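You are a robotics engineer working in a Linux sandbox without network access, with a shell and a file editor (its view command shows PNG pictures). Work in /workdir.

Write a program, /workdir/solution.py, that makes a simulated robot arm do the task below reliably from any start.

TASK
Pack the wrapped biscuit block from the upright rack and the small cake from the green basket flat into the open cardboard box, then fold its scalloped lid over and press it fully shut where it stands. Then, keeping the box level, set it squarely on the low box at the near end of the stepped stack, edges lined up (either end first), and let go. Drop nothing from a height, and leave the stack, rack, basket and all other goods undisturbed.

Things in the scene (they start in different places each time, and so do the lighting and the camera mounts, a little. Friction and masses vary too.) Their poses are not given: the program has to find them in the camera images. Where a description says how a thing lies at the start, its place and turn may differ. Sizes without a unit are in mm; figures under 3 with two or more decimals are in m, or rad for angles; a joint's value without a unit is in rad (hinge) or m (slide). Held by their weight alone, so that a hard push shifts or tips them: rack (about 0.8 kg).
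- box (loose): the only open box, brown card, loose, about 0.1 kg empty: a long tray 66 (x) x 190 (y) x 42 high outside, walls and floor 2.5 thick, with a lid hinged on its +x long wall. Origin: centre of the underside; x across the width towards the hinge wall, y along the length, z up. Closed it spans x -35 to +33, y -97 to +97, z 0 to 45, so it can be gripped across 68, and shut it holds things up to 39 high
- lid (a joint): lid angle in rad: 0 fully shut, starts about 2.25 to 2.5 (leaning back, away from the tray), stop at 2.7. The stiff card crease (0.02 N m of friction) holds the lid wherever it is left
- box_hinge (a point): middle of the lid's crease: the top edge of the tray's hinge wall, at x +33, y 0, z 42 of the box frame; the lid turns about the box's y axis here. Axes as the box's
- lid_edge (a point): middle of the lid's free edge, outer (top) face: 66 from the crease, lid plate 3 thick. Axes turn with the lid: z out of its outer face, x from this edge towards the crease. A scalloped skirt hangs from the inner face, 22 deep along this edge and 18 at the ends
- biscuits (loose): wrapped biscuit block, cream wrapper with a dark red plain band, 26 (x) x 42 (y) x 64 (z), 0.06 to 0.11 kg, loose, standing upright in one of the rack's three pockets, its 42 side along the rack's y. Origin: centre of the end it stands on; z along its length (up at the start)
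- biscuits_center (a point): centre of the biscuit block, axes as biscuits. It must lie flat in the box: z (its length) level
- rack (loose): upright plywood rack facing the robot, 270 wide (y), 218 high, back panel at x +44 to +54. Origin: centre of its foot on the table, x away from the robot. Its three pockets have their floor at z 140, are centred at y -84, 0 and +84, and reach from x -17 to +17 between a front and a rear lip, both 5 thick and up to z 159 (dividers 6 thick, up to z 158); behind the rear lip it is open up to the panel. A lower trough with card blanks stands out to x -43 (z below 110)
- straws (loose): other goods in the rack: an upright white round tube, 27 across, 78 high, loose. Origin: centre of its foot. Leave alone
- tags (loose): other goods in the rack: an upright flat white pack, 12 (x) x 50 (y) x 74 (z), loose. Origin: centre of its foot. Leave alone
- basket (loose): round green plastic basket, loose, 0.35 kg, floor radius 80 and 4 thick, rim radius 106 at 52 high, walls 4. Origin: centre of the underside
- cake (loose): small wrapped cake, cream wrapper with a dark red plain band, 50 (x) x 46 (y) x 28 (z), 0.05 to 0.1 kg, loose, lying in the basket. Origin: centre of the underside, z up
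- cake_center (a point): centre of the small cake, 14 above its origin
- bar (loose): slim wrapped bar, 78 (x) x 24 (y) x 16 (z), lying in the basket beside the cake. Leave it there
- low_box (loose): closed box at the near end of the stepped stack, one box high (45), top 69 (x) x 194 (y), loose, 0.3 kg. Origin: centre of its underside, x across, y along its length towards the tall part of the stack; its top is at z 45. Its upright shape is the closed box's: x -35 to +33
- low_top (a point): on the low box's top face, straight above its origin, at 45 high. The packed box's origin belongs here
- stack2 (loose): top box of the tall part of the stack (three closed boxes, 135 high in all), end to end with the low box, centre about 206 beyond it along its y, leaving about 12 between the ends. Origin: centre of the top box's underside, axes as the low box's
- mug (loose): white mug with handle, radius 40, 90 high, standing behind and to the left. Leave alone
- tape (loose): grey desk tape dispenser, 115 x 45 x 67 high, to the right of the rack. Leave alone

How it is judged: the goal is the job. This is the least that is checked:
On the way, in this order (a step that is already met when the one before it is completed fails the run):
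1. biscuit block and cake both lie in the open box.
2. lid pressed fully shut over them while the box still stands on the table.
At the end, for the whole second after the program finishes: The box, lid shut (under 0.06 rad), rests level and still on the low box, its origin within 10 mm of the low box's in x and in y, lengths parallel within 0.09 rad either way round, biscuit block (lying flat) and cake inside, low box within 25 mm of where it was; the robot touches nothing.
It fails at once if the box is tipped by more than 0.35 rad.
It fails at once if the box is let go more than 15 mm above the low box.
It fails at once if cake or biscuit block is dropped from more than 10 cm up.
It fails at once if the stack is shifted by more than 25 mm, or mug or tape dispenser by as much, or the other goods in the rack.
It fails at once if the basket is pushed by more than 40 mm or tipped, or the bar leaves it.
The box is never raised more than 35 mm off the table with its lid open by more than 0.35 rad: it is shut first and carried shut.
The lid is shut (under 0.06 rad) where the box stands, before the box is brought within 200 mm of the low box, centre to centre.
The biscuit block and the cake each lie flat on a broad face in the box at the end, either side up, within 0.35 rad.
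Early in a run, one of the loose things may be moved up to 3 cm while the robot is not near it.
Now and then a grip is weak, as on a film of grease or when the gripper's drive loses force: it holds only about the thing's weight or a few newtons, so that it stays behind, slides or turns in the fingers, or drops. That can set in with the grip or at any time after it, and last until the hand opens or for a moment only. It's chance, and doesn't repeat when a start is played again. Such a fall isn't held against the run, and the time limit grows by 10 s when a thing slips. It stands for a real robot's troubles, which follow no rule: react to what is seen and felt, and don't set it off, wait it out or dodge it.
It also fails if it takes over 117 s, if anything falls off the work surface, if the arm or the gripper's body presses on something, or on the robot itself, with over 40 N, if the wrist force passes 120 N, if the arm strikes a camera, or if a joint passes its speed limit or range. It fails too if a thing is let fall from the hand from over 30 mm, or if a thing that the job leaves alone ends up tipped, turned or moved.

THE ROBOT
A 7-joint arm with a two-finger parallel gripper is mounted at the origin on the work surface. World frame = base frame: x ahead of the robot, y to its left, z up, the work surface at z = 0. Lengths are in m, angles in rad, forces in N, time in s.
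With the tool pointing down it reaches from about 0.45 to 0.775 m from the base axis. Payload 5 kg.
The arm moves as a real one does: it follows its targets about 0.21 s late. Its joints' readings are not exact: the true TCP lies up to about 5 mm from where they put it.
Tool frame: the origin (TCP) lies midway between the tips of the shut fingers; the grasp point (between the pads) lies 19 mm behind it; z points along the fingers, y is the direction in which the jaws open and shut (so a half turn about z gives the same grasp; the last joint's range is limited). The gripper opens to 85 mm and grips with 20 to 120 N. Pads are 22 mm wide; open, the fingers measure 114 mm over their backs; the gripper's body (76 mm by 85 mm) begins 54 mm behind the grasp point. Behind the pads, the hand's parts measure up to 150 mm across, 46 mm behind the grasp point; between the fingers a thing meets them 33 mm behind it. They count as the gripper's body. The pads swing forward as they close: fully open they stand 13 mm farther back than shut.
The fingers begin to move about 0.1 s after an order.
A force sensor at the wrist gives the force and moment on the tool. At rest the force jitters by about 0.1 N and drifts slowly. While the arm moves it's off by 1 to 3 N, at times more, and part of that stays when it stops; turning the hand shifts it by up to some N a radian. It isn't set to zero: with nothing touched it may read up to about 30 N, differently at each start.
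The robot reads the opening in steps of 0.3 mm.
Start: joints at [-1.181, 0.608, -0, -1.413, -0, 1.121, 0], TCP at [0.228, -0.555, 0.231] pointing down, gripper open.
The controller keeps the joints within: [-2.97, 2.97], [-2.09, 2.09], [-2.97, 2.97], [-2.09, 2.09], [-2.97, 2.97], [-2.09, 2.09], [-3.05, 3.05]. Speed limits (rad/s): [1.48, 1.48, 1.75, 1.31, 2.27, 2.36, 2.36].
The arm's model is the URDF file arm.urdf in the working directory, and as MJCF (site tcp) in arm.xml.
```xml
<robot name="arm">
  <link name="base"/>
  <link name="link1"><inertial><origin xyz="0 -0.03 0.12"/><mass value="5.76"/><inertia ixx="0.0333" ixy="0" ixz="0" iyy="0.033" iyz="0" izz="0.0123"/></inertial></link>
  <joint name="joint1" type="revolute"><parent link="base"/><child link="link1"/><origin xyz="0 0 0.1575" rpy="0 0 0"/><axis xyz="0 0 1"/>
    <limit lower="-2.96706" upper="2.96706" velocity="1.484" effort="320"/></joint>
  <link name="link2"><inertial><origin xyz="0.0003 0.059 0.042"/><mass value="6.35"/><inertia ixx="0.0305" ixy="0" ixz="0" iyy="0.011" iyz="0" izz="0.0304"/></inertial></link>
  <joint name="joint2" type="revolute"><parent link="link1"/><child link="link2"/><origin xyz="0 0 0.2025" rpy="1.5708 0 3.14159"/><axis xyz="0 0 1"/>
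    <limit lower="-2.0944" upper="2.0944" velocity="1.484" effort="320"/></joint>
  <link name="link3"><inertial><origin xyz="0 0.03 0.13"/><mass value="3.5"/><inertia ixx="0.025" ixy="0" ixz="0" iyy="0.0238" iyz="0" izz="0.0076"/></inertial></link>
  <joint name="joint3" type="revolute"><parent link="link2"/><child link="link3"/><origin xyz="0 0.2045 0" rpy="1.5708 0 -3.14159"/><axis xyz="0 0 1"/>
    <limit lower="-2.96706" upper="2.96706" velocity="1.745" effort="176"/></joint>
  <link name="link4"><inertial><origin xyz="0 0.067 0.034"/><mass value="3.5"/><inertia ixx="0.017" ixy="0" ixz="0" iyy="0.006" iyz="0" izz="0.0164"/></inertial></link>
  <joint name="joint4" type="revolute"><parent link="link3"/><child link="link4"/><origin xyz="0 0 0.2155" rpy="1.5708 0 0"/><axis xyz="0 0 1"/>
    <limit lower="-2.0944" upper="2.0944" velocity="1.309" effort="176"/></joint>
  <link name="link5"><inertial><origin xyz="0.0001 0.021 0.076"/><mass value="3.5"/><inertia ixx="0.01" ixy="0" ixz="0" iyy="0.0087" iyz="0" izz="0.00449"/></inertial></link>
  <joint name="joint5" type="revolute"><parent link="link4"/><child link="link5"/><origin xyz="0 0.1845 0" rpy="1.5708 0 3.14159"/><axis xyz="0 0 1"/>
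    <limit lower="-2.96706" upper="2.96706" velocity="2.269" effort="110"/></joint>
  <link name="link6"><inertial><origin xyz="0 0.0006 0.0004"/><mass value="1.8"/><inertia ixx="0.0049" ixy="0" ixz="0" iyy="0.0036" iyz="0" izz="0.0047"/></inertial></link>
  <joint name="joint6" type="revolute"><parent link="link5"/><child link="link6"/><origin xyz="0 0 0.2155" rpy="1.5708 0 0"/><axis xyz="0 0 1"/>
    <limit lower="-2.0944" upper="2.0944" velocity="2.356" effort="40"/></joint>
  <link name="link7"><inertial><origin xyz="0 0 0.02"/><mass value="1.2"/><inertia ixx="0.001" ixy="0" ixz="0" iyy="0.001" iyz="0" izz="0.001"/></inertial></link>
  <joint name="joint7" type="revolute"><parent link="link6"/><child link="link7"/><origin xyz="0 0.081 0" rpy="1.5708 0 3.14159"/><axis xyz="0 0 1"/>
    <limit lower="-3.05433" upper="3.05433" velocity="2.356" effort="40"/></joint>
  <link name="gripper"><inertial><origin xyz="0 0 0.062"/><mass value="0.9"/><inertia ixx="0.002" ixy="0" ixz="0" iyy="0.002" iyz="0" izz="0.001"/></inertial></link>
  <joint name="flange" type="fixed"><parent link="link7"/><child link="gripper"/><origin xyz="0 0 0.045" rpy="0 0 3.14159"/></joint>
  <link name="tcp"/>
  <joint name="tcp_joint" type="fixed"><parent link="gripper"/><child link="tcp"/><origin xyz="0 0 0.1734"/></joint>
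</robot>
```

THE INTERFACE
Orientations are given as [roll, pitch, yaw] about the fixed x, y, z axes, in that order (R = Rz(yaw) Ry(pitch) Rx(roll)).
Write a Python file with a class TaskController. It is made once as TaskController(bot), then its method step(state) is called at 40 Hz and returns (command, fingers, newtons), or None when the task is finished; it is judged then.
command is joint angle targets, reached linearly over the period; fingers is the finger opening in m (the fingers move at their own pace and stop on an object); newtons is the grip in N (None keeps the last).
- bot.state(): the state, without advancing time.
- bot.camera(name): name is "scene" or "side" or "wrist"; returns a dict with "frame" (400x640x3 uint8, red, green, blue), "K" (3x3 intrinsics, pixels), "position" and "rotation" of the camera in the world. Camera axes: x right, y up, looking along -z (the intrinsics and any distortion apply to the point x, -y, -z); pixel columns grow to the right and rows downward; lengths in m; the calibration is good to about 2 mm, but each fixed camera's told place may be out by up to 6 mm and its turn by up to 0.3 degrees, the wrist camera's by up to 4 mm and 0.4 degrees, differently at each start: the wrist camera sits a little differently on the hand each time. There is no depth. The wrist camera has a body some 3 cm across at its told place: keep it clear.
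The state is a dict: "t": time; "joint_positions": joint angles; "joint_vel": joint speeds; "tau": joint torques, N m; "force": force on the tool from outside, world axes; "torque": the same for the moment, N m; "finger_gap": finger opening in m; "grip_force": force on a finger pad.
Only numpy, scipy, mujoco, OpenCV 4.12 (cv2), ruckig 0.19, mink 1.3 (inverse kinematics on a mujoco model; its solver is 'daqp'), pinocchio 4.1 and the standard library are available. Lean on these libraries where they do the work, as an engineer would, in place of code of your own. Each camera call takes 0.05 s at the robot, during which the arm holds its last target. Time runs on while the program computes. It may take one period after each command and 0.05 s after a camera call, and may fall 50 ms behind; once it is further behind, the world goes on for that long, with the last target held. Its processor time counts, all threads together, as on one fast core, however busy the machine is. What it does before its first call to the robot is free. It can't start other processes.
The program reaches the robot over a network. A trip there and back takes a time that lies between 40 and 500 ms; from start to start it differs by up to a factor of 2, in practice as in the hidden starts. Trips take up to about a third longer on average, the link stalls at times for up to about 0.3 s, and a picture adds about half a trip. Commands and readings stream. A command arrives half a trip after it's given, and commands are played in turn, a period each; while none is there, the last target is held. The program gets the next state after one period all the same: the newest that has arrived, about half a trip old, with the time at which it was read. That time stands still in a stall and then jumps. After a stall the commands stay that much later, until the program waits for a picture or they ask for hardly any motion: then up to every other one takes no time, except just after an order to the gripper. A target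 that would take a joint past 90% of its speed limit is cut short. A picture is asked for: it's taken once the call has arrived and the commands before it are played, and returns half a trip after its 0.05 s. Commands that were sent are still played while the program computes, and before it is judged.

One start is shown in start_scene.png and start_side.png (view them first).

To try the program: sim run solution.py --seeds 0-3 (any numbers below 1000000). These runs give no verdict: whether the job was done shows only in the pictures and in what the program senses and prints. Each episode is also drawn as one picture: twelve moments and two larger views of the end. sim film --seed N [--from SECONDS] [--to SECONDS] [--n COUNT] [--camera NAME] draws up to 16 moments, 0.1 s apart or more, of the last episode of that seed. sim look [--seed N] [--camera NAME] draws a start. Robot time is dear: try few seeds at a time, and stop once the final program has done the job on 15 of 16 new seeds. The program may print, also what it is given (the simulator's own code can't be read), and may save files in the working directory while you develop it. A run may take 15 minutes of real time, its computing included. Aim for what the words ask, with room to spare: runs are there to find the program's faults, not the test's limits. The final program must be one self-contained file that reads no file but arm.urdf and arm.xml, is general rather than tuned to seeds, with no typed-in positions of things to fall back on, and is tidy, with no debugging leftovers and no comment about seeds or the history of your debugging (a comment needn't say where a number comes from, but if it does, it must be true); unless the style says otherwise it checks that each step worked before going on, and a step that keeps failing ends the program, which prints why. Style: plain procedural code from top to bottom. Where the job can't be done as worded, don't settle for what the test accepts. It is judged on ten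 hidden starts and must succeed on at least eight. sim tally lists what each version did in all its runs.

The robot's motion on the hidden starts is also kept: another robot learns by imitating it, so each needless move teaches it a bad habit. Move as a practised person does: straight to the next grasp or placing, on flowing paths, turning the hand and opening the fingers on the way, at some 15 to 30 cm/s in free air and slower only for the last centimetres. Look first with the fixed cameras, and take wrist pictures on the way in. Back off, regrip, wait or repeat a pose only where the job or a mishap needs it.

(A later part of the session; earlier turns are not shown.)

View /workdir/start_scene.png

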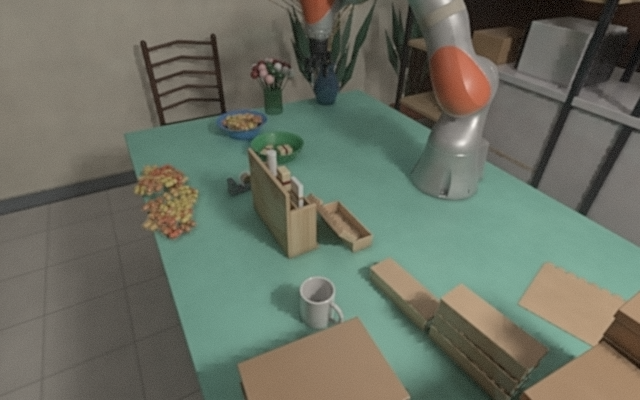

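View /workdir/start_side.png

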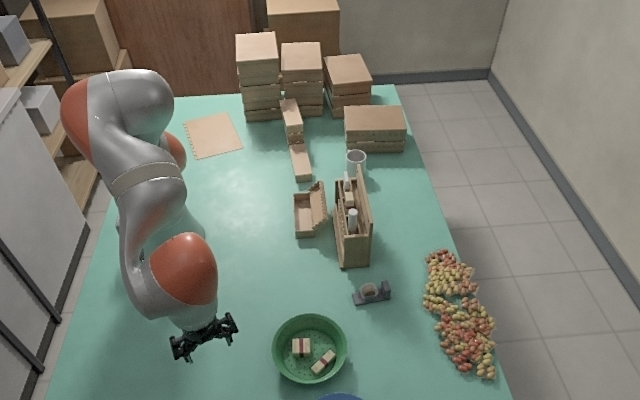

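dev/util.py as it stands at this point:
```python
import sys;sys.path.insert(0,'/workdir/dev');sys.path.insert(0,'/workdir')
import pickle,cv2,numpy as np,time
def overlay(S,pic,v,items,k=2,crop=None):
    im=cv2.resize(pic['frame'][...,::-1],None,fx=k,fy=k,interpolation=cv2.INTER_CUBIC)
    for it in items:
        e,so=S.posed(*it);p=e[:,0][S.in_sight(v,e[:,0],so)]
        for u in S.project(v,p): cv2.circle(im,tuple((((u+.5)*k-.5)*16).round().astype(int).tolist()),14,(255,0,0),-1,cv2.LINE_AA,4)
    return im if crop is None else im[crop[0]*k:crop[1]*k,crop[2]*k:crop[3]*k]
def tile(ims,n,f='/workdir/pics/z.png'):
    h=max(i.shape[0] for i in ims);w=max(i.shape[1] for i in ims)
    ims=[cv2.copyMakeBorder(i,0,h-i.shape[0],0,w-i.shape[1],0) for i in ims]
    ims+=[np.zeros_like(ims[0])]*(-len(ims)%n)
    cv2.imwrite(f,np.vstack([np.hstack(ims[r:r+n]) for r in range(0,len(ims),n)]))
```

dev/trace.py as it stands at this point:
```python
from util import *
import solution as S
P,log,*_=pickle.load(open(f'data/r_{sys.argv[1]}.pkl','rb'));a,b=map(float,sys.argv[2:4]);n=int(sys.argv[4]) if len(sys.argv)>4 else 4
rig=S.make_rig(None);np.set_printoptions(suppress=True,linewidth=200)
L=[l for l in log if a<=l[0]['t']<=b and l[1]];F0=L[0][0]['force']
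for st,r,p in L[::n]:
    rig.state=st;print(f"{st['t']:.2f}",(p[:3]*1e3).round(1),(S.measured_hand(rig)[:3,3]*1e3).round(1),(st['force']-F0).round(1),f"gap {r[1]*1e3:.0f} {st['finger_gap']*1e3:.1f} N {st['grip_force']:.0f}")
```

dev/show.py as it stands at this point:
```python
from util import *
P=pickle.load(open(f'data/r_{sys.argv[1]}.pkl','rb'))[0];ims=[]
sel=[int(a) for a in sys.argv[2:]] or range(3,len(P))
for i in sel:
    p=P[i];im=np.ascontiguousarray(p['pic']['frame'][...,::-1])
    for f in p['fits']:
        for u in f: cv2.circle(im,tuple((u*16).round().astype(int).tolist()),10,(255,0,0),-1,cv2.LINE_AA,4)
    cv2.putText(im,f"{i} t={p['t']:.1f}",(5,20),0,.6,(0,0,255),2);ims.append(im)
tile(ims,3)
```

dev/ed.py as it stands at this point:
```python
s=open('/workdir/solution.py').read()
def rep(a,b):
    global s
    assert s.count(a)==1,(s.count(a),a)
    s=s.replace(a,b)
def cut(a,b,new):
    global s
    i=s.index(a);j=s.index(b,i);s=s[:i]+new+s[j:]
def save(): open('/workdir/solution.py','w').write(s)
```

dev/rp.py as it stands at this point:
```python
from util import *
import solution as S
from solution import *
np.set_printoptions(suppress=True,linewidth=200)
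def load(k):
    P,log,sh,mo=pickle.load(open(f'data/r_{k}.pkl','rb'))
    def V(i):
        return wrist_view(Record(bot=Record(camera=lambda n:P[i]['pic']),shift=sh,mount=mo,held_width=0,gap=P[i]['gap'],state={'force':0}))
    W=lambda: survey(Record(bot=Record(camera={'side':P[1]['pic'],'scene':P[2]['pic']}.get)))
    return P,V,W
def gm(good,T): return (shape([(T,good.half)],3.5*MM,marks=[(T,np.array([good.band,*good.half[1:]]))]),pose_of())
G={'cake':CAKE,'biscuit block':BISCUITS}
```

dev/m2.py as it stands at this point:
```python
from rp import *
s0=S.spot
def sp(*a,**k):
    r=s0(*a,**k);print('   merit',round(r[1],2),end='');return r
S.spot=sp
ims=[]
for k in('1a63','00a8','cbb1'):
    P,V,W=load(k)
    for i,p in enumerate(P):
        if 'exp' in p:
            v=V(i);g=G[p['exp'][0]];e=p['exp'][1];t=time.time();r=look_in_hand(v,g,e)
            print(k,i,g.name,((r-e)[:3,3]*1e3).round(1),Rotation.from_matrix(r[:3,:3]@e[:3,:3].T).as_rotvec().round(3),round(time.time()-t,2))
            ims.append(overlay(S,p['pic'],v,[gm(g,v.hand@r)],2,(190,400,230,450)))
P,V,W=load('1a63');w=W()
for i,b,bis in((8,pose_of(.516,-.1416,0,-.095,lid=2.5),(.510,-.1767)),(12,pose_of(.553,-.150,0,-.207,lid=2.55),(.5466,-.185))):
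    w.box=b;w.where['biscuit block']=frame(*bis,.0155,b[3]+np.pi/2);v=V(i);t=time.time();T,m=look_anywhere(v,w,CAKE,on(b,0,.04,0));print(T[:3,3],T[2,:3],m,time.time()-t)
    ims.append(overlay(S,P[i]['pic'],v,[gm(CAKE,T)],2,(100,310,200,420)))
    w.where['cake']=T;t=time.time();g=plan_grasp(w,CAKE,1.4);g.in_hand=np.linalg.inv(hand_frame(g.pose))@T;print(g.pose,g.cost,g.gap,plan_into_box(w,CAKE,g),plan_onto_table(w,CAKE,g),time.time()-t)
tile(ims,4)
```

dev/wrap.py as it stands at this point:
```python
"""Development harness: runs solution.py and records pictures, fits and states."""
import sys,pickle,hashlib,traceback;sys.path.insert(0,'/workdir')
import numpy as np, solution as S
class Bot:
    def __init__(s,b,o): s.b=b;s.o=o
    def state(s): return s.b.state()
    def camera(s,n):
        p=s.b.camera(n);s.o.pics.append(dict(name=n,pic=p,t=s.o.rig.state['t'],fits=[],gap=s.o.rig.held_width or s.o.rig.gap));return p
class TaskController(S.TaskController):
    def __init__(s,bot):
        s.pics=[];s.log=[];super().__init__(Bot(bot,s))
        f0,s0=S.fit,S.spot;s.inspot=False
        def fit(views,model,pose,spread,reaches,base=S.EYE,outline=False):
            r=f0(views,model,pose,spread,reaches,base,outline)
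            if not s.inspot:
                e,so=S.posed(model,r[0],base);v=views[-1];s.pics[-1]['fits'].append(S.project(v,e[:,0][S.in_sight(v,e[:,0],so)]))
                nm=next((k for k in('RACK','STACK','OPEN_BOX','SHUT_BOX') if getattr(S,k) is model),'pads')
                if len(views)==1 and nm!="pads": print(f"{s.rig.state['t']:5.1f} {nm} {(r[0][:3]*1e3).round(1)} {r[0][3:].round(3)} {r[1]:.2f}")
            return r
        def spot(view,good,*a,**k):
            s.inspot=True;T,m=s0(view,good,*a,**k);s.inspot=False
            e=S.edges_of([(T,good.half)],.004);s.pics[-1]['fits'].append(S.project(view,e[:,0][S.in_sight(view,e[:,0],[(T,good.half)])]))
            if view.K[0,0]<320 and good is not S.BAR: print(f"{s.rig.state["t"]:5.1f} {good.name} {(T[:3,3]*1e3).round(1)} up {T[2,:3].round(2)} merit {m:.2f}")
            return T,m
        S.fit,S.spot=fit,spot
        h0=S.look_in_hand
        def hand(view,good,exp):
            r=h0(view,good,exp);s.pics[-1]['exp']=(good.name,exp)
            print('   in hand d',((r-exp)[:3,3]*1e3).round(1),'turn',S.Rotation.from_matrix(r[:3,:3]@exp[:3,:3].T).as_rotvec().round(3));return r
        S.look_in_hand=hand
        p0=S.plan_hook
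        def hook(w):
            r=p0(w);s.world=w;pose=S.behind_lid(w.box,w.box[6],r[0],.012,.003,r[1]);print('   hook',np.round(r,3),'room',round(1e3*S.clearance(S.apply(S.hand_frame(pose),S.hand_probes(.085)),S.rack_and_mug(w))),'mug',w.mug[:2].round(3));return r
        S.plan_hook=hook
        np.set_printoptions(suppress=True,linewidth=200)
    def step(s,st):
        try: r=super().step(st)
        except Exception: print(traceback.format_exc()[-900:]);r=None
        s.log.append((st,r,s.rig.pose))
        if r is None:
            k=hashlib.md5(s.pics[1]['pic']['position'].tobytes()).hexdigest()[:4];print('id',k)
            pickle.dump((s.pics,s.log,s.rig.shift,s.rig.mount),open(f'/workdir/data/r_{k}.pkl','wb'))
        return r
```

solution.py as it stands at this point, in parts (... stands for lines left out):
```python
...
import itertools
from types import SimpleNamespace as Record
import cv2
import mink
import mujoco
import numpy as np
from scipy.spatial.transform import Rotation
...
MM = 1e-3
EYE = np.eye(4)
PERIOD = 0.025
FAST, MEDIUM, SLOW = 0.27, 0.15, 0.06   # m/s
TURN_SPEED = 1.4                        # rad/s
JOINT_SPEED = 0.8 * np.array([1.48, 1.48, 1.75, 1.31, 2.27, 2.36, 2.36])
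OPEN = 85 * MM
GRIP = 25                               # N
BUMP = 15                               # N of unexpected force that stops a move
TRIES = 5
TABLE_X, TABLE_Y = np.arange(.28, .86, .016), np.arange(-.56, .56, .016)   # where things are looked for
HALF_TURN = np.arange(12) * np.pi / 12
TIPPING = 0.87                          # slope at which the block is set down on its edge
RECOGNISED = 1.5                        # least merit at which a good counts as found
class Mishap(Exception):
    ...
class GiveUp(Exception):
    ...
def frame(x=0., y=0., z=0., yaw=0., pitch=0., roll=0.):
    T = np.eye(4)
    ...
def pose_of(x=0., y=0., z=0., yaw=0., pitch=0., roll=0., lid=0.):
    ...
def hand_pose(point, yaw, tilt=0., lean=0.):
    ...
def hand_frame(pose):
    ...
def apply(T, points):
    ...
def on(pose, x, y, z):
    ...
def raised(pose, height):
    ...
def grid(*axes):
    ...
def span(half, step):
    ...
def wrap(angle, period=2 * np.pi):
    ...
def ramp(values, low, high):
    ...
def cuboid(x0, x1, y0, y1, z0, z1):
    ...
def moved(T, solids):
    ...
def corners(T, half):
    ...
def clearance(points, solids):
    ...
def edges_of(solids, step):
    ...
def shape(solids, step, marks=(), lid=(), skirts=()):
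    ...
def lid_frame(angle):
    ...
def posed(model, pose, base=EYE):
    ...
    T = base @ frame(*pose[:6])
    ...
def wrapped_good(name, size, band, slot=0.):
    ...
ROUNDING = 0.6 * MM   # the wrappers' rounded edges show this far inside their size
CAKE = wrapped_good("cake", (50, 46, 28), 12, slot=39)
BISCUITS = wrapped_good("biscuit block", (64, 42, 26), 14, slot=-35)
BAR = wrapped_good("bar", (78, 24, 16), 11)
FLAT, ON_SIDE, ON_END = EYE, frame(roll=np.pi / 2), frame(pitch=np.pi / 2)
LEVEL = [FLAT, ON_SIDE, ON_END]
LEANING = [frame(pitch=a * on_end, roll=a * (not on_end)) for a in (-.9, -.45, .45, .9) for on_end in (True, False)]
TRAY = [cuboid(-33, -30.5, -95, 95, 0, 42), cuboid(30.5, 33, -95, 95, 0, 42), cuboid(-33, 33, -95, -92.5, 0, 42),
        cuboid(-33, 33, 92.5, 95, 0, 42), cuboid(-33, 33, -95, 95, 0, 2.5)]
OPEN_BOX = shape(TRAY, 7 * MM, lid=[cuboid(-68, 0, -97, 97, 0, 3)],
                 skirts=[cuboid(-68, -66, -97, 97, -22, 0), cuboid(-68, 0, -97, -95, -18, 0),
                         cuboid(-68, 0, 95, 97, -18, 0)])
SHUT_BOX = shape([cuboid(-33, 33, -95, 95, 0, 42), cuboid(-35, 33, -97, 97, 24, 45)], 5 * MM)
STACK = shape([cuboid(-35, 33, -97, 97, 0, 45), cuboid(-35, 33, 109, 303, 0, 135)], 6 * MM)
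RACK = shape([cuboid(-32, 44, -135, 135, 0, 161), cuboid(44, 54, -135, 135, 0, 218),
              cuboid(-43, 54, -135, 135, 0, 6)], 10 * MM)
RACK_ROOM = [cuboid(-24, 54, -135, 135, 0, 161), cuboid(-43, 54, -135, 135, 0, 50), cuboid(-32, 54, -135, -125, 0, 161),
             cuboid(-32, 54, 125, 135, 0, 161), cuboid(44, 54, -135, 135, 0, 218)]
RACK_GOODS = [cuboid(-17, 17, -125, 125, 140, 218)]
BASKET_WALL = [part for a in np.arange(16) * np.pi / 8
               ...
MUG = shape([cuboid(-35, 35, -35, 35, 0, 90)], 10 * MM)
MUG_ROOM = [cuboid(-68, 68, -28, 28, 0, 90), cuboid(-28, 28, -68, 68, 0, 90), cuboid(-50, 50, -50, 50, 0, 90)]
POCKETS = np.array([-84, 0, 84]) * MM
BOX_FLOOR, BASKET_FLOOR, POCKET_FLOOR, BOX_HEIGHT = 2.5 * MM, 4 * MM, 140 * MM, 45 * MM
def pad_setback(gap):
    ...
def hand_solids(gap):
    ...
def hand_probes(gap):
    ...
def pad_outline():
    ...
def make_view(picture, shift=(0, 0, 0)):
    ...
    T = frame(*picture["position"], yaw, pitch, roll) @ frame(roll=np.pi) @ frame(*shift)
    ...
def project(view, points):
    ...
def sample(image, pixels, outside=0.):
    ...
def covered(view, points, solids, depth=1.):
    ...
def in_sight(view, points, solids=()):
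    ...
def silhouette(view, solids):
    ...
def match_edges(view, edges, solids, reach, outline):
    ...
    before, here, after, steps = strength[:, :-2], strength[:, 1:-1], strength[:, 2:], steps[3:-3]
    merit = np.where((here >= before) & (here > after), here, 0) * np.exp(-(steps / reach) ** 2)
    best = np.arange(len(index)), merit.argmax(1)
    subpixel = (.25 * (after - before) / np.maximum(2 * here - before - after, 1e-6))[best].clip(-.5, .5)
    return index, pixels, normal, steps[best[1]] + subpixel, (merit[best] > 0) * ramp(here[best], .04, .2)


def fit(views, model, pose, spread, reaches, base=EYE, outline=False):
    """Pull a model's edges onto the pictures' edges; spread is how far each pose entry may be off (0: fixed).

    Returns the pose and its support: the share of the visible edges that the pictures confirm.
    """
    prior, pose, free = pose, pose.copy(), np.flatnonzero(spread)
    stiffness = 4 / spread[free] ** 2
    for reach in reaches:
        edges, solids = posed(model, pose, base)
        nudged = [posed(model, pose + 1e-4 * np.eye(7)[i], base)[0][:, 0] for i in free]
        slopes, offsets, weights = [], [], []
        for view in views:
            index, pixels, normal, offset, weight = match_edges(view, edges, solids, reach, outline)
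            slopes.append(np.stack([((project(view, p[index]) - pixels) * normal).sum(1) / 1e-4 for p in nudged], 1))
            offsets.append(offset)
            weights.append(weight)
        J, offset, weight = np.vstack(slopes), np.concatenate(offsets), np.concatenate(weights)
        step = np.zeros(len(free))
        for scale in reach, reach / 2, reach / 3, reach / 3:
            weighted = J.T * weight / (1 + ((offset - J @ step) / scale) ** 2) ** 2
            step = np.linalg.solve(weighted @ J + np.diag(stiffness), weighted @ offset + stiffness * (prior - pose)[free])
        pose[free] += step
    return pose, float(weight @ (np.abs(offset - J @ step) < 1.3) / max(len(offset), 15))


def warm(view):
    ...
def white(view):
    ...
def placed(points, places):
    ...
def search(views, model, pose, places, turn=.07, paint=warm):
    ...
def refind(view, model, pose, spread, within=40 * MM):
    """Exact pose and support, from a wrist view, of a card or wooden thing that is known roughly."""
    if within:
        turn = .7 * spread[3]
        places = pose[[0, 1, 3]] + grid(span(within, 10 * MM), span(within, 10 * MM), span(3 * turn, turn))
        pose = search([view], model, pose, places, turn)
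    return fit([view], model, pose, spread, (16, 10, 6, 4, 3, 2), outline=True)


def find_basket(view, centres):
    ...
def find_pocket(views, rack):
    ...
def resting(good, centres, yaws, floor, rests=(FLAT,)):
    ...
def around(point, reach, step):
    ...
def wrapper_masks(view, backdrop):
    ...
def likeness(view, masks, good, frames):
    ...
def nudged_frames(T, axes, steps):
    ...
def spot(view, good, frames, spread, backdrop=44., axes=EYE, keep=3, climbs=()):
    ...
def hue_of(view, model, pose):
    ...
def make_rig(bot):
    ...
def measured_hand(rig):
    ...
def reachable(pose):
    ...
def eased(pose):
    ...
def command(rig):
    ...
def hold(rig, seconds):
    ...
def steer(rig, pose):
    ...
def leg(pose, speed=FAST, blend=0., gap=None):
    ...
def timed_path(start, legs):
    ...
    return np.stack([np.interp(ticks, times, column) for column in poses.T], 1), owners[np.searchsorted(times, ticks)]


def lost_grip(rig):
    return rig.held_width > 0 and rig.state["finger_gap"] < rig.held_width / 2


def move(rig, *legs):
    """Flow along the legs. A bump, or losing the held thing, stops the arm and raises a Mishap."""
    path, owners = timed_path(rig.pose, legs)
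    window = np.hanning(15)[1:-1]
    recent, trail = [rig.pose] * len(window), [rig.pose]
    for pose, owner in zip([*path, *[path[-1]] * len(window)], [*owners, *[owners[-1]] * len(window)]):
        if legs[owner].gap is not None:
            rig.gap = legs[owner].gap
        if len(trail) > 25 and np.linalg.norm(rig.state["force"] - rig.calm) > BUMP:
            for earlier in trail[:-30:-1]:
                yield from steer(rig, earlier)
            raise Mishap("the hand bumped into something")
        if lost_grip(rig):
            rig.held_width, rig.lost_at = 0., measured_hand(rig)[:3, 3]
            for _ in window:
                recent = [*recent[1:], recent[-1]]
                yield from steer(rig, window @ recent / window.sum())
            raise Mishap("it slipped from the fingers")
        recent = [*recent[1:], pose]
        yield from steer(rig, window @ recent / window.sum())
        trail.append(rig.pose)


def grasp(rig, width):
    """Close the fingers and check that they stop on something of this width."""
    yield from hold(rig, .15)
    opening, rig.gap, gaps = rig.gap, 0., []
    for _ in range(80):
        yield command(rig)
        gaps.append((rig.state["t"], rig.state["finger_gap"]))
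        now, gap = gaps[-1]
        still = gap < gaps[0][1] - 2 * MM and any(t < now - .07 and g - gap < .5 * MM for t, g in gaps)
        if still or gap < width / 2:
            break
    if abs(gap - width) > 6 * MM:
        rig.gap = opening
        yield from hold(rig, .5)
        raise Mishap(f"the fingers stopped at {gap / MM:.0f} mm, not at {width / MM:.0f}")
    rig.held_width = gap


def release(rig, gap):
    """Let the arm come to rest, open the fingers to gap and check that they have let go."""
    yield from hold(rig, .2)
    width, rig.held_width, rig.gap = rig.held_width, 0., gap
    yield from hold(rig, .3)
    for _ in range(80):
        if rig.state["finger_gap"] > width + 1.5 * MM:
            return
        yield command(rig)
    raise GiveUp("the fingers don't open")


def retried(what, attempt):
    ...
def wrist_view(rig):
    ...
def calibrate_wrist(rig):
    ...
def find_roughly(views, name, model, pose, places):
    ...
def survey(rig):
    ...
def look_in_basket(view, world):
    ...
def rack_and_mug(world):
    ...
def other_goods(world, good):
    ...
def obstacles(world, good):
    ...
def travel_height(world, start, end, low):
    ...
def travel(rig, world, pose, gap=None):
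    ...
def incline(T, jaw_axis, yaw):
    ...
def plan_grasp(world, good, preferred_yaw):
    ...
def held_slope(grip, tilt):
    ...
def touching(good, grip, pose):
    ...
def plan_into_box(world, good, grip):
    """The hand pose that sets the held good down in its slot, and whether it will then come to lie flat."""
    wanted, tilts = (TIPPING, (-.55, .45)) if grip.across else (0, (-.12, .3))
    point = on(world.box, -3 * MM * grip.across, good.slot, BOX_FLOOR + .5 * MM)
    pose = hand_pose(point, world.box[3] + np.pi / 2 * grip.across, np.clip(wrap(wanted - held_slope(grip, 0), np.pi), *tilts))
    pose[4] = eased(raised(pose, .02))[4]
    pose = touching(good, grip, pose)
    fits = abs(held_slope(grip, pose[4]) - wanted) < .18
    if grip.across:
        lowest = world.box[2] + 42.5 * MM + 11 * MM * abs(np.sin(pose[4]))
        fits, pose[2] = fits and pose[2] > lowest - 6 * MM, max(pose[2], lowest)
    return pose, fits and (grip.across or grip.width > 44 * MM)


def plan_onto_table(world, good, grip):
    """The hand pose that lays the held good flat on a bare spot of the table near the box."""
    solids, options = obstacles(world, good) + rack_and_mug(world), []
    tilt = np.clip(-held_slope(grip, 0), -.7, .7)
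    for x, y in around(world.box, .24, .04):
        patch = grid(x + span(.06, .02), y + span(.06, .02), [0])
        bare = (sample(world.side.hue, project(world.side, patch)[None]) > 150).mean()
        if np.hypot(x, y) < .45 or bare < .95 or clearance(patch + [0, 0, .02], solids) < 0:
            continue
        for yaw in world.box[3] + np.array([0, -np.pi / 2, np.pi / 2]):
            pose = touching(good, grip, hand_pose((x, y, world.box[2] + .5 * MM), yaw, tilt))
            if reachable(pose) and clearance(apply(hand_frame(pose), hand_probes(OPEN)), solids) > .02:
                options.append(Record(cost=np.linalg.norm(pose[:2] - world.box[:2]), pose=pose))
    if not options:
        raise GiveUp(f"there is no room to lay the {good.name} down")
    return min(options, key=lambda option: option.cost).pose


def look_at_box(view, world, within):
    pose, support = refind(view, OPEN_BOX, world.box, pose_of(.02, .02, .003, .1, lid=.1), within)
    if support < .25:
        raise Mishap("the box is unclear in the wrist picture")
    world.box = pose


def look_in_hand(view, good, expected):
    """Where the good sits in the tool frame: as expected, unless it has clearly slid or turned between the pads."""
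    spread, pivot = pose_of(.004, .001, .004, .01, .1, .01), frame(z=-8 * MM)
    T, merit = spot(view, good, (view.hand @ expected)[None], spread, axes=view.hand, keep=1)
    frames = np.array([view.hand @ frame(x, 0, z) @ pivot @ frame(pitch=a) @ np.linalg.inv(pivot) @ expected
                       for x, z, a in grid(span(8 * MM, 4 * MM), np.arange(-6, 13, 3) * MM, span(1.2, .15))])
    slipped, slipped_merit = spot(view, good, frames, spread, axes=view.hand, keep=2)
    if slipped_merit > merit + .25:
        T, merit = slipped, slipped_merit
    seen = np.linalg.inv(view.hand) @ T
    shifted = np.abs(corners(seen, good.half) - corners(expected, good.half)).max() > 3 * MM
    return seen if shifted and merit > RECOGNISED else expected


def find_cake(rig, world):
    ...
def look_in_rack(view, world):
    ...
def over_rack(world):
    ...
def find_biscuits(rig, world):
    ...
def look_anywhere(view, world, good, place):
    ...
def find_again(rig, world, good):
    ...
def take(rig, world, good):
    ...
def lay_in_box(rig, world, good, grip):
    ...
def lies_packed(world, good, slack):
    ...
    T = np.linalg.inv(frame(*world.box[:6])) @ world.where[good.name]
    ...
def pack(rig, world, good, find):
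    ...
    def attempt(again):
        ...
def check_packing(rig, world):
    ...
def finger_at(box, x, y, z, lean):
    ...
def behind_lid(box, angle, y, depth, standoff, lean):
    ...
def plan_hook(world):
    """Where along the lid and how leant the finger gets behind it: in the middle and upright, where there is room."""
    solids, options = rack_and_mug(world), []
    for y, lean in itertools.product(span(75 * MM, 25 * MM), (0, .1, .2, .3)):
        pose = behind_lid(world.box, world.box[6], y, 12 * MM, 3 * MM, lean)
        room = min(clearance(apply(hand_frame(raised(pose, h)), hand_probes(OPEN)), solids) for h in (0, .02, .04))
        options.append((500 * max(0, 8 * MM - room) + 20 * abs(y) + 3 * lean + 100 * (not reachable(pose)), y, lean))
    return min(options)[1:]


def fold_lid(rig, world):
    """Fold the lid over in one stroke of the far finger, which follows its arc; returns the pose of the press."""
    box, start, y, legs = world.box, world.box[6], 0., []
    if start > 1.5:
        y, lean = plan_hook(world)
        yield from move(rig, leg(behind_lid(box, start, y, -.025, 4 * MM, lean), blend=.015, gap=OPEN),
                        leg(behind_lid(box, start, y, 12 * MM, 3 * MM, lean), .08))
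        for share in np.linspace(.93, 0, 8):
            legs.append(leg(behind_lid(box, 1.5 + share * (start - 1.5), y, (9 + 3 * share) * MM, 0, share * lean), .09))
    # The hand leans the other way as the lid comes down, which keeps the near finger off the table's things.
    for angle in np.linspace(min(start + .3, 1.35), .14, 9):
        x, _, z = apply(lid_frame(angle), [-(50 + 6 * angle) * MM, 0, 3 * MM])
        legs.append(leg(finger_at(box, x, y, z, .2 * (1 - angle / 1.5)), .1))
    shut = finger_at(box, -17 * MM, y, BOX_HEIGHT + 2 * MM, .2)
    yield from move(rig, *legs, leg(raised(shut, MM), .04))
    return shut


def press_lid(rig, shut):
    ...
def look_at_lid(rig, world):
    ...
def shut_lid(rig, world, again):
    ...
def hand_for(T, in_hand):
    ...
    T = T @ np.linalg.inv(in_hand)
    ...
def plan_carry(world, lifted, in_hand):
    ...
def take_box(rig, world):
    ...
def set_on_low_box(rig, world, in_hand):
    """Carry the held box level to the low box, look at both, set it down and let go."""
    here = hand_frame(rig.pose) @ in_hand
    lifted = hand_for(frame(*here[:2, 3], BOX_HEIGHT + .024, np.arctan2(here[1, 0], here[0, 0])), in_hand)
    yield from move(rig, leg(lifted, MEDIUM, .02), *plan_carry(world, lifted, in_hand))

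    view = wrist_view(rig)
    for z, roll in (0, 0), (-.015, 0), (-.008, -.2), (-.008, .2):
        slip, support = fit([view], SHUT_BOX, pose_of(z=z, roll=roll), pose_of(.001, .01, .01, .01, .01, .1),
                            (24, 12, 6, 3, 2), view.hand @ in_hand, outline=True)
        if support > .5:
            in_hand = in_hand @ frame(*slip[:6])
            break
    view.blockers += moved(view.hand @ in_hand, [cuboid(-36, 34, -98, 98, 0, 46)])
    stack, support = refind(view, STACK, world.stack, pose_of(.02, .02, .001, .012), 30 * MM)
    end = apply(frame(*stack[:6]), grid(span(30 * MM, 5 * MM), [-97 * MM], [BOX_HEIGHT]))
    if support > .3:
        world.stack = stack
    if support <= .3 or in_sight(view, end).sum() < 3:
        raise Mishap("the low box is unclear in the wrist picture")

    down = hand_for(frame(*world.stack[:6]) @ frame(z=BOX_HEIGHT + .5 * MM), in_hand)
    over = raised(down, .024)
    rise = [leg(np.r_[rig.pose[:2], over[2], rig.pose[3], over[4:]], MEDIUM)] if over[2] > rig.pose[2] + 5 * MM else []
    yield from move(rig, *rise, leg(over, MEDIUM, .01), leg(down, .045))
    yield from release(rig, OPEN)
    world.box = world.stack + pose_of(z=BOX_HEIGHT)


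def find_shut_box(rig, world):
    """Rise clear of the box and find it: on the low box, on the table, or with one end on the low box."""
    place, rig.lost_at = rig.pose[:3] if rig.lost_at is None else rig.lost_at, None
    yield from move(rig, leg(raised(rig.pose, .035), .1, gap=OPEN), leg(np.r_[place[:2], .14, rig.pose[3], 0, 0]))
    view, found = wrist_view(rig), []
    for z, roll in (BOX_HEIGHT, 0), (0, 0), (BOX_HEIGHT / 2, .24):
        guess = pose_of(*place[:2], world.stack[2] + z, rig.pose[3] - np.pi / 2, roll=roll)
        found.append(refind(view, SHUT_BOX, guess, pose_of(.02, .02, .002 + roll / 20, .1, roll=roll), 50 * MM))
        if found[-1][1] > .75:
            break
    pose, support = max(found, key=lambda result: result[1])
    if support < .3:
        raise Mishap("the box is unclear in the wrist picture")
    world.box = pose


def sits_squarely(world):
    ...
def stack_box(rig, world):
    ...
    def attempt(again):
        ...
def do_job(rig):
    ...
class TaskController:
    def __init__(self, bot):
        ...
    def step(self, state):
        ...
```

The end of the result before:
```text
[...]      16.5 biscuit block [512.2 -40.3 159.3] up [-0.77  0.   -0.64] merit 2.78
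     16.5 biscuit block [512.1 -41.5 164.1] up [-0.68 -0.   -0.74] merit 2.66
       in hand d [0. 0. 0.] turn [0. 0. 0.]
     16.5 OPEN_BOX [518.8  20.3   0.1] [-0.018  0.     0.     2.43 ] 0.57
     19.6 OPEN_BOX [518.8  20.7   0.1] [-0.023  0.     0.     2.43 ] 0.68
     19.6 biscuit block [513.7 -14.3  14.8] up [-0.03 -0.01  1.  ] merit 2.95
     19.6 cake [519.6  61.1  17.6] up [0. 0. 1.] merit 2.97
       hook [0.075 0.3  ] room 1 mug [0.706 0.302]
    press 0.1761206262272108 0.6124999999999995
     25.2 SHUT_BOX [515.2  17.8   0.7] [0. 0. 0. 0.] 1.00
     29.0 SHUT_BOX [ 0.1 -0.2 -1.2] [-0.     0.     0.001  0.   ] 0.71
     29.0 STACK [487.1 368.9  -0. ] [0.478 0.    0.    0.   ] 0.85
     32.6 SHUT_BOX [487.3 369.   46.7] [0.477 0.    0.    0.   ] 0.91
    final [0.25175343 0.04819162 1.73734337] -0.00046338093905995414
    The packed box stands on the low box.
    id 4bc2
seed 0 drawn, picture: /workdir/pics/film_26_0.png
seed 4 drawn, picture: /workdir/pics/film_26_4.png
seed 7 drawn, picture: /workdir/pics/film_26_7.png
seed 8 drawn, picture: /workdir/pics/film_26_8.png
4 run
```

```bash
cd /workdir; cat > dev/peaks.py <<'E'
from util import *
import solution as S
np.set_printoptions(suppress=True,linewidth=200);rig=S.make_rig(None)
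for k in sys.argv[1:]:
    P,log,*_=pickle.load(open(f'data/r_{k}.pkl','rb'));F=np.array([l[0]['force'] for l in log]);t=np.array([l[0]['t'] for l in log])
    from scipy.ndimage import median_filter
    d=F-median_filter(F,(121,1),mode='nearest');n=np.linalg.norm(d,axis=1);print(k)
    while n.max()>4.5:
        i=n.argmax();rig.state=log[i][0];print('  ',round(t[i],2),d[i].round(1),(S.measured_hand(rig)[:3,3]*1e3).round(1),'gap',round(log[i][0]['finger_gap']*1e3),'N',round(log[i][0]['grip_force']));n[abs(t-t[i])<.5]=0
E
python dev/peaks.py c525 d0b9 4bc2; python dev/trace.py c525 8.6 10.2 3; python dev/trace.py 4bc2 20.8 23 4; python dev/show.py d0b9 4 5 6 7 9 10
```

View /workdir/pics/z.png

```text
c525
   17.96 [-7.4 21.7 60.3] [ 431.4 -153.6   47.9] gap 41 N 42
   5.62 [-3.3  4.4 18.5] [ 545.7 -307.3   15.7] gap 45 N 17
   23.41 [-0.9  0.6 15.1] [ 376.  -104.6   42.6] gap 85 N 8
   26.15 [-2.2  0.5 11.5] [ 436.2 -108.6    2.9] gap 68 N 26
   30.63 [ 0.9 -2.2  9.4] [444.9 361.9  48.5] gap 68 N 29
   13.77 [-1.3  0.2  9.1] [587.   43.1 188.1] gap 42 N 26
   14.27 [-2.4 -0.1  5.9] [587.1  43.1 188.2] gap 42 N 26
d0b9
   5.42 [-6.8  3.5 29.3] [ 387.9 -227.7   15.9] gap 45 N 25
   28.78 [ 0.8 -0.9 12.5] [424.  361.   48.5] gap 68 N 29
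   24.74 [2.3 0.3 9.5] [564.3  70.3   3.6] gap 68 N 30
   22.43 [-0.5  0.3  8.4] [511.5  13.2  43.2] gap 85 N 4
   20.06 [ 4.7 -0.7  4.9] [607.   25.6  66.2] gap 85 N 2
   13.07 [-0.7  1.   5.6] [705.5  45.3 188.4] gap 41 N 27
4bc2
   27.72 [-5.4 -0.1 18.7] [514.2  17.8   2.9] gap 68 N 25
   24.76 [-1.1 -0.6 11.1] [459.5  97.1  42.8] gap 85 N 6
   6.1 [-2.4  2.   8.6] [ 478.8 -342.    15.9] gap 45 N 26
   14.43 [-0.4 -0.9  8.3] [614.4 -98.1 187.9] gap 42 N 25
8.62 [435.7 -67.7  31.7] [440.2 -65.3 101.2] [0. 0. 0.] gap 0 45.4 N 26
8.69 [435.7 -67.7  26.7] [438.4 -66.4  88.4] [ 0.5 -0.6 -1.6] gap 0 45.4 N 26
8.75 [435.7 -67.7  22.3] [437.6 -66.9  79.4] [ 0.2 -0.8 -0.6] gap 0 45.4 N 26
8.83 [435.7 -67.7  18.3] [436.8 -67.4  66.9] [ 0.4 -0.2 -0.7] gap 0 45.4 N 26
8.91 [435.7 -67.7  15.7] [436.4 -67.6  56.2] [ 0.6 -0.7 -1. ] gap 0 45.4 N 26
8.97 [435.7 -67.7  14.9] [436.2 -67.6  48.6] [ 0.6  0.2 -1.2] gap 0 45.4 N 26
9.05 [435.7 -67.7  14.8] [436.  -67.7  39.4] [ 0.5 -0.  -1.5] gap 0 45.4 N 26
9.12 [435.7 -67.7  14.8] [435.9 -67.7  32.7] [ 0.6 -0.7 -1.8] gap 0 45.4 N 26
9.22 [435.7 -67.7  14.8] [435.8 -67.7  26.1] [ 0.6 -0.6 -1.6] gap 0 45.4 N 26
9.28 [435.7 -67.7  14.8] [435.8 -67.7  22.2] [ 0.6 -0.5 -1.4] gap 54 45.4 N 26
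9.37 [435.7 -67.7  14.8] [435.7 -67.7  18.7] [ 0.3 -0.6 -1.1] gap 54 45.4 N 26
9.44 [435.7 -67.7  14.8] [435.7 -67.7  16.9] [ 0.  -0.7 -1. ] gap 54 45.4 N 26
9.51 [435.7 -67.7  14.8] [435.7 -67.7  15.9] [ 0.3 -0.4 -0.6] gap 54 45.4 N 26
9.59 [435.7 -67.7  14.8] [435.7 -67.7  15.3] [ 0.2  0.  -0.7] gap 54 45.4 N 26
9.66 [435.7 -67.7  14.8] [435.7 -67.7  15.1] [ 0.1 -0.1 -0.2] gap 54 46.1 N 6
9.73 [435.7 -67.7  15.3] [435.7 -67.7  15. ] [ 0.2 -0.2  0.3] gap 54 53.7 N 0
9.80 [435.7 -67.7  18.7] [435.7 -67.7  14.9] [ 0.2 -0.4  0.4] gap 54 54.0 N 0
9.88 [435.7 -67.7  26.5] [435.7 -67.7  14.9] [ 0.3 -0.3  0.3] gap 54 54.0 N 0
9.96 [435.7 -67.7  37.2] [435.7 -67.7  14.9] [ 0.2 -0.4  0.6] gap 62 54.0 N 0
10.03 [435.7 -67.7  49.4] [435.7 -67.7  14.9] [ 0.1 -0.5  0.4] gap 62 54.0 N 0
10.12 [435.7 -67.7  64.6] [435.7 -67.7  15. ] [ 0.2 -0.3 -0.1] gap 62 54.0 N 0
10.17 [435.7 -67.7  83.2] [435.7 -67.7  15.7] [ 0.2 -0.5 -0.5] gap 62 54.0 N 0
20.82 [570.6  94.3  69.8] [538.   29.1 115.2] [0. 0. 0.] gap 85 85.0 N 0
20.90 [572.8  94.5  62.2] [544.9  43.3 107.6] [0.1 1.4 0.3] gap 85 85.0 N 0
21.01 [574.8  94.4  54.8] [554.5  62.7  96.6] [-1.3  1.4  1.1] gap 85 85.0 N 0
21.11 [576.2  94.4  50. ] [561.7  77.4  86.7] [-1.6  3.  -0.9] gap 85 85.0 N 0
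21.22 [576.5  94.4  48.9] [566.9  87.1  77.5] [ 0.2  1.4 -0. ] gap 85 85.0 N 0
21.31 [576.4  94.4  48.9] [569.9  91.1  70.2] [-0.9  2.3  0.3] gap 85 85.0 N 0
21.41 [574.5  94.4  50. ] [572.4  93.   62.6] [-0.3  1.6 -0.4] gap 85 85.0 N 0
21.52 [569.1  94.5  53.9] [574.5  93.9  55.8] [-0.9  1.1 -0.6] gap 85 85.0 N 0
21.62 [562.5  94.7  59.7] [575.6  94.2  51.9] [-0.8  1.3 -0.8] gap 85 85.0 N 0
21.70 [555.8  94.8  65.5] [576.   94.3  50.4] [-0.7  1.4 -0.3] gap 85 85.0 N 0
21.80 [548.6  95.   70.9] [575.2  94.3  50. ] [-0.4  1.2 -0.4] gap 85 85.0 N 0
21.91 [541.1  95.2  75.7] [571.9  94.3  52. ] [-1.   1.5 -0.5] gap 85 85.0 N 0
22.02 [533.3  95.4  79.9] [566.7  94.2  56.3] [1.1 1.8 0. ] gap 85 85.0 N 0
22.12 [525.1  95.6  83.4] [560.8  94.2  61.4] [ 0.   1.3 -0.3] gap 85 85.0 N 1
22.22 [516.6  95.7  86.2] [554.2  94.4  66.6] [0.6 1.2 0.4] gap 85 85.0 N 1
22.32 [507.6  96.   87.5] [547.   94.6  71.6] [1.  1.4 0.9] gap 85 85.0 N 1
22.40 [498.1  96.2  86.4] [540.7  94.8  75.4] [0.7 1.1 0.8] gap 85 85.0 N 0
22.51 [488.7  96.4  83.4] [532.7  95.   79.6] [ 0.8  2.  -0. ] gap 85 85.0 N 0
22.61 [480.   96.6  78.8] [524.9  95.3  82.8] [0.7 1.5 0.6] gap 85 85.0 N 0
22.72 [472.4  96.8  72.6] [515.8  95.6  85.3] [0.6 1.4 0.2] gap 85 85.0 N 0
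22.82 [466.3  96.9  64.9] [506.8  95.9  86. ] [0.1 0.5 0.3] gap 85 85.0 N 0
22.90 [462.   97.   56.2] [499.1  96.1  85.1] [0.3 1.3 0.2] gap 85 85.0 N 0
23.00 [459.9  97.   48.4] [490.   96.3  82.4] [ 0.1  1.7 -0.4] gap 85 85.0 N 0
```

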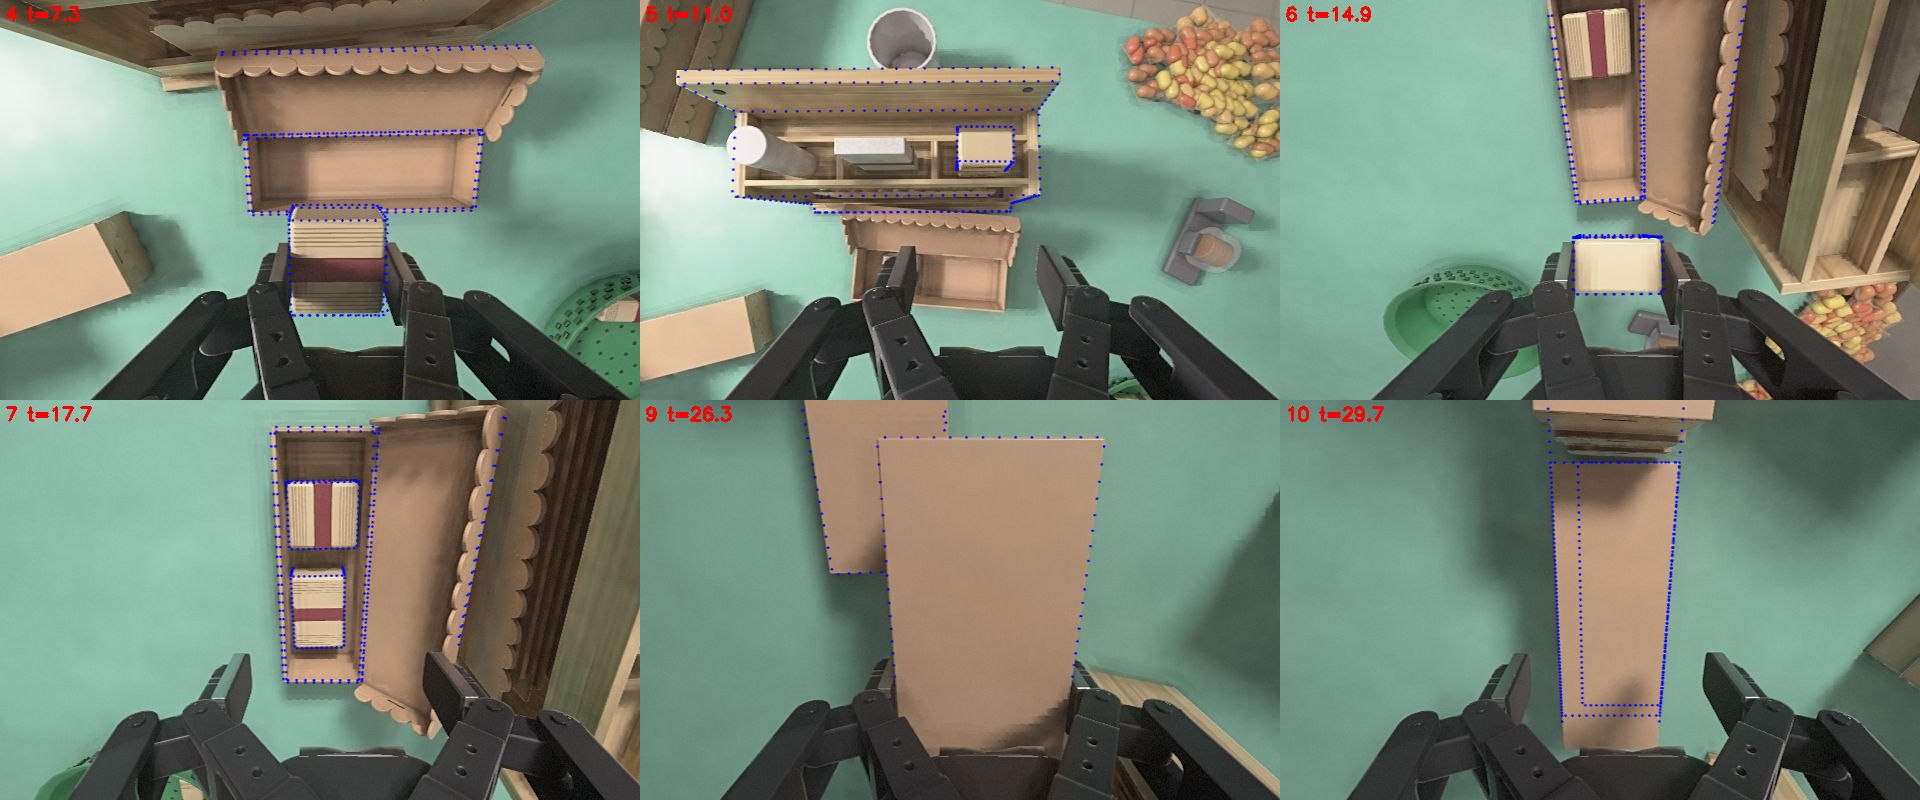

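```bash
cd /workdir; python - <<'E'
import sys;sys.path.insert(0,'dev')
from ed import *
rep("OPEN = 85","LEAD = 0.085                            # s by which targets run ahead, against the arm's soft following\nOPEN = 85")
cut("def move(rig","def grasp",'''def move(rig, *legs):
    """Flow along the legs. A bump, or losing the held thing, stops the arm and raises a Mishap."""
    path, owners = timed_path(rig.pose, legs)
    window = np.hanning(15)[1:-1] / 7
    recent, trail, stop = [rig.pose] * len(window), [rig.pose], len(path)
    for i in itertools.count():
        if i < stop and lost_grip(rig):
            stop, rig.held_width, rig.lost_at = max(i, 1), 0., measured_hand(rig)[:3, 3]
        if i > 25 and np.linalg.norm(rig.state["force"] - rig.calm) > BUMP:
            for earlier in trail[:-30:-1]:
                yield from steer(rig, earlier)
            raise Mishap("the hand bumped into something")
        if i < stop and legs[owners[i]].gap is not None:
            rig.gap = legs[owners[i]].gap
        recent = [*recent[1:], path[min(i, stop - 1)]]
        trail.append(window @ recent)
        yield from steer(rig, trail[-1] + LEAD / PERIOD * (trail[-1] - trail[-2]))
        if i >= stop + len(window) - 1:
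            break
    if stop < len(path):
        raise Mishap("it slipped from the fingers")
    check_grip(rig)


''')
rep("def move(rig, *legs):",'''def check_grip(rig):
    if lost_grip(rig):
        rig.held_width, rig.lost_at = 0., measured_hand(rig)[:3, 3]
        raise Mishap("it slipped from the fingers")


def move(rig, *legs):''')
rep("    yield from hold(rig, .2)\n    width,","    yield from hold(rig, .15)\n    width,")
rep('''        pose = search([view], model, pose, places, turn)
    return fit([view], model, pose, spread, (16, 10, 6, 4, 3, 2), outline=True)''','''        start = search([view], model, pose, places, turn)
    return fit([view], model, start, spread, (16, 10, 6, 4, 3, 2), outline=True, prior=pose)''')
rep('''known roughly."""
    if within:''','''known roughly."""
    start = pose
    if within:''')
rep("base=EYE, outline=False):","base=EYE, outline=False, prior=None):")
rep("prior, pose, free = pose, pose.copy(), np.flatnonzero(spread)","prior, pose, free = pose if prior is None else prior, pose.copy(), np.flatnonzero(spread)")
rep("good.slot, BOX_FLOOR + .5 * MM)","good.slot, BOX_FLOOR + SET_DOWN)")
rep("world.box[2] + .5 * MM), yaw","world.box[2] + SET_DOWN), yaw")
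rep("frame(z=BOX_HEIGHT + .5 * MM)","frame(z=BOX_HEIGHT + SET_DOWN)")
rep("TIPPING = ","SET_DOWN = 1.5 * MM                     # things are let go this far above their support: the arm is stiff\nTIPPING = ")
rep("42.5 * MM + 11","43.5 * MM + 11")
rep("pose_of(.02, .02, .003, .1, lid=.1), within)","pose_of(.02, .02, .001, .1, lid=.1), within)")
rep("    if slipped_merit > merit + .25:","    if merit < RECOGNISED + .7 and slipped_merit > merit + .25:")
rep('''    solids, options = rack_and_mug(world), []
    for y, lean in itertools.product(span(75 * MM, 25 * MM), (0, .1, .2, .3)):''','''    solids, options = rack_and_mug(world) + moved(frame(*world.box[:6]), TRAY + [cuboid(-31, 31, -70, 70, 0, 27)]), []
    for y, lean in itertools.product(span(80 * MM, 20 * MM), (0, .1, .2, .3, .4)):''')
rep("500 * max(0, 8 * MM - room) + 20 * abs(y) + 3 * lean","500 * max(0, 6 * MM - room) + 15 * abs(y) + 3 * lean")
rep("y, -.025, 4 * MM, lean), blend=.015, gap=OPEN)","y, -.025, 3 * MM, lean), blend=.008, gap=OPEN)")
cut("    view, found = wrist_view(rig), []","    pose, support = max(found",'''    view, found = wrist_view(rig), []
    view.blockers.append(posed(STACK, world.stack)[1][1])
    for z, roll, within in (BOX_HEIGHT, 0, 0), (0, 0, .06), (BOX_HEIGHT, 0, .06), (BOX_HEIGHT / 2, .24, .06):
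        guess = pose_of(*place[:2], world.stack[2] + z, rig.pose[3] - np.pi / 2, roll=roll)
        found.append(refind(view, SHUT_BOX, guess, pose_of(.02, .02, .002 + roll / 20, .1, roll=roll), within))
        if found[0][1] > .75:
            break
''')
save()
s=open('dev/wrap.py').read()
s=s.replace("outline=False):","outline=False,prior=None):").replace("base,outline)","base,outline,prior)")
open('dev/wrap.py','w').write(s)
E
cat > dev/m2.py <<'E'
from rp import *
ims=[]
for k in('d0b9','1a63','c525','4bc2','e118','00a8'):
    P,V,W=load(k);w=W();v=V(5)
    w.rack,su=refind(v,RACK,w.rack,pose_of(.02,.02,.002,.1));h=hue_of(v,RACK,w.rack);T,m=look_in_rack(v,w)
    u=project(v,T[:3,3]+[0,0,.032]).astype(int);print(k,w.rack[:4].round(4),round(su,2),h,v.hue[u[1],u[0]],v.colour[u[1],u[0]],m,apply(np.linalg.inv(frame(*w.rack[:6])),T[:3,3]).round(4))
    c=(u[1]-40,u[1]+50,u[0]-50,u[0]+50);ims.append(overlay(S,P[5]['pic'],v,[gm(BISCUITS,T)],3,c))
    M=wrapper_masks(v,h-1);ims.append(cv2.resize((np.dstack([M[2],M[1],M[0]])*255).astype(np.uint8)[c[0]:c[1],c[2]:c[3]],None,fx=3,fy=3))
    if k!='00a8' or 1:
        v=V(9);ih=np.linalg.inv(frame(-MM, 0, 9 * MM - pad_setback(68 * MM), np.pi / 2, 0, np.pi));v.blockers+=moved(v.hand@ih,[cuboid(-36, 34, -98, 98, 0, 46)])
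        r=refind(v,STACK,w.stack,pose_of(.02,.02,.001,.012),.03);print('   stack',w.stack[[0,1,3]].round(4),r[0][[0,1,3]].round(4),r[1])
tile(ims,6)
E
python dev/m2.py
```

View /workdir/pics/z.png

```text
d0b9 [0.6843 0.1264 0.     0.2109] 0.44 52.96954345703125 58.09237 0.2058755 1.4858847226447163 [ 0.0029 -0.0837  0.1719]
   stack [0.4215 0.3583 0.4639] [0.4262 0.3612 0.459 ] 0.9632459282875061
1a63 [0.6824 0.0109 0.0002 0.1433] 0.85 49.200538635253906 56.12903 0.21444198 2.086188032079914 [-0.0009 -0.084   0.1719]
   stack [0.4607 0.2248 0.2282] [0.4696 0.2282 0.2277] 0.8181818127632141
c525 [ 0.5866  0.0418 -0.0003  0.1856] 0.88 44.36493682861328 59.515503 0.20616159 2.462976583257565 [0.0001 0.0012 0.172 ]
   stack [ 0.4413  0.3622 -0.1985] [ 0.4464  0.3607 -0.2016] 0.9814634919166565
4bc2 [ 0.6317 -0.0169 -0.0005 -0.2121] 0.67 49.42816925048828 57.432297 0.21336614 2.116047859398418 [-0.0006 -0.083   0.1719]
   stack [0.4903 0.3665 0.4706] [0.4874 0.3692 0.4708] 0.8499835729598999
e118 [ 0.6945 -0.01    0.0002 -0.0909] 0.73 57.674041748046875 66.17488 0.19297422 1.6442202758373345 [ 0.001  -0.      0.1719]
   stack [ 0.432   0.2454 -0.1489] [ 0.4297  0.2469 -0.1507] 0.6870361566543579
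00a8 [ 0.7176 -0.0009 -0.0002 -0.0817] 0.89 49.317909240722656 55.957794 0.22026786 2.229128027243243 [-0.0011 -0.0837  0.172 ]
   stack [0.431  0.2503 0.0278] [0.4281 0.2456 0.0275] 0.9023707509040833
```

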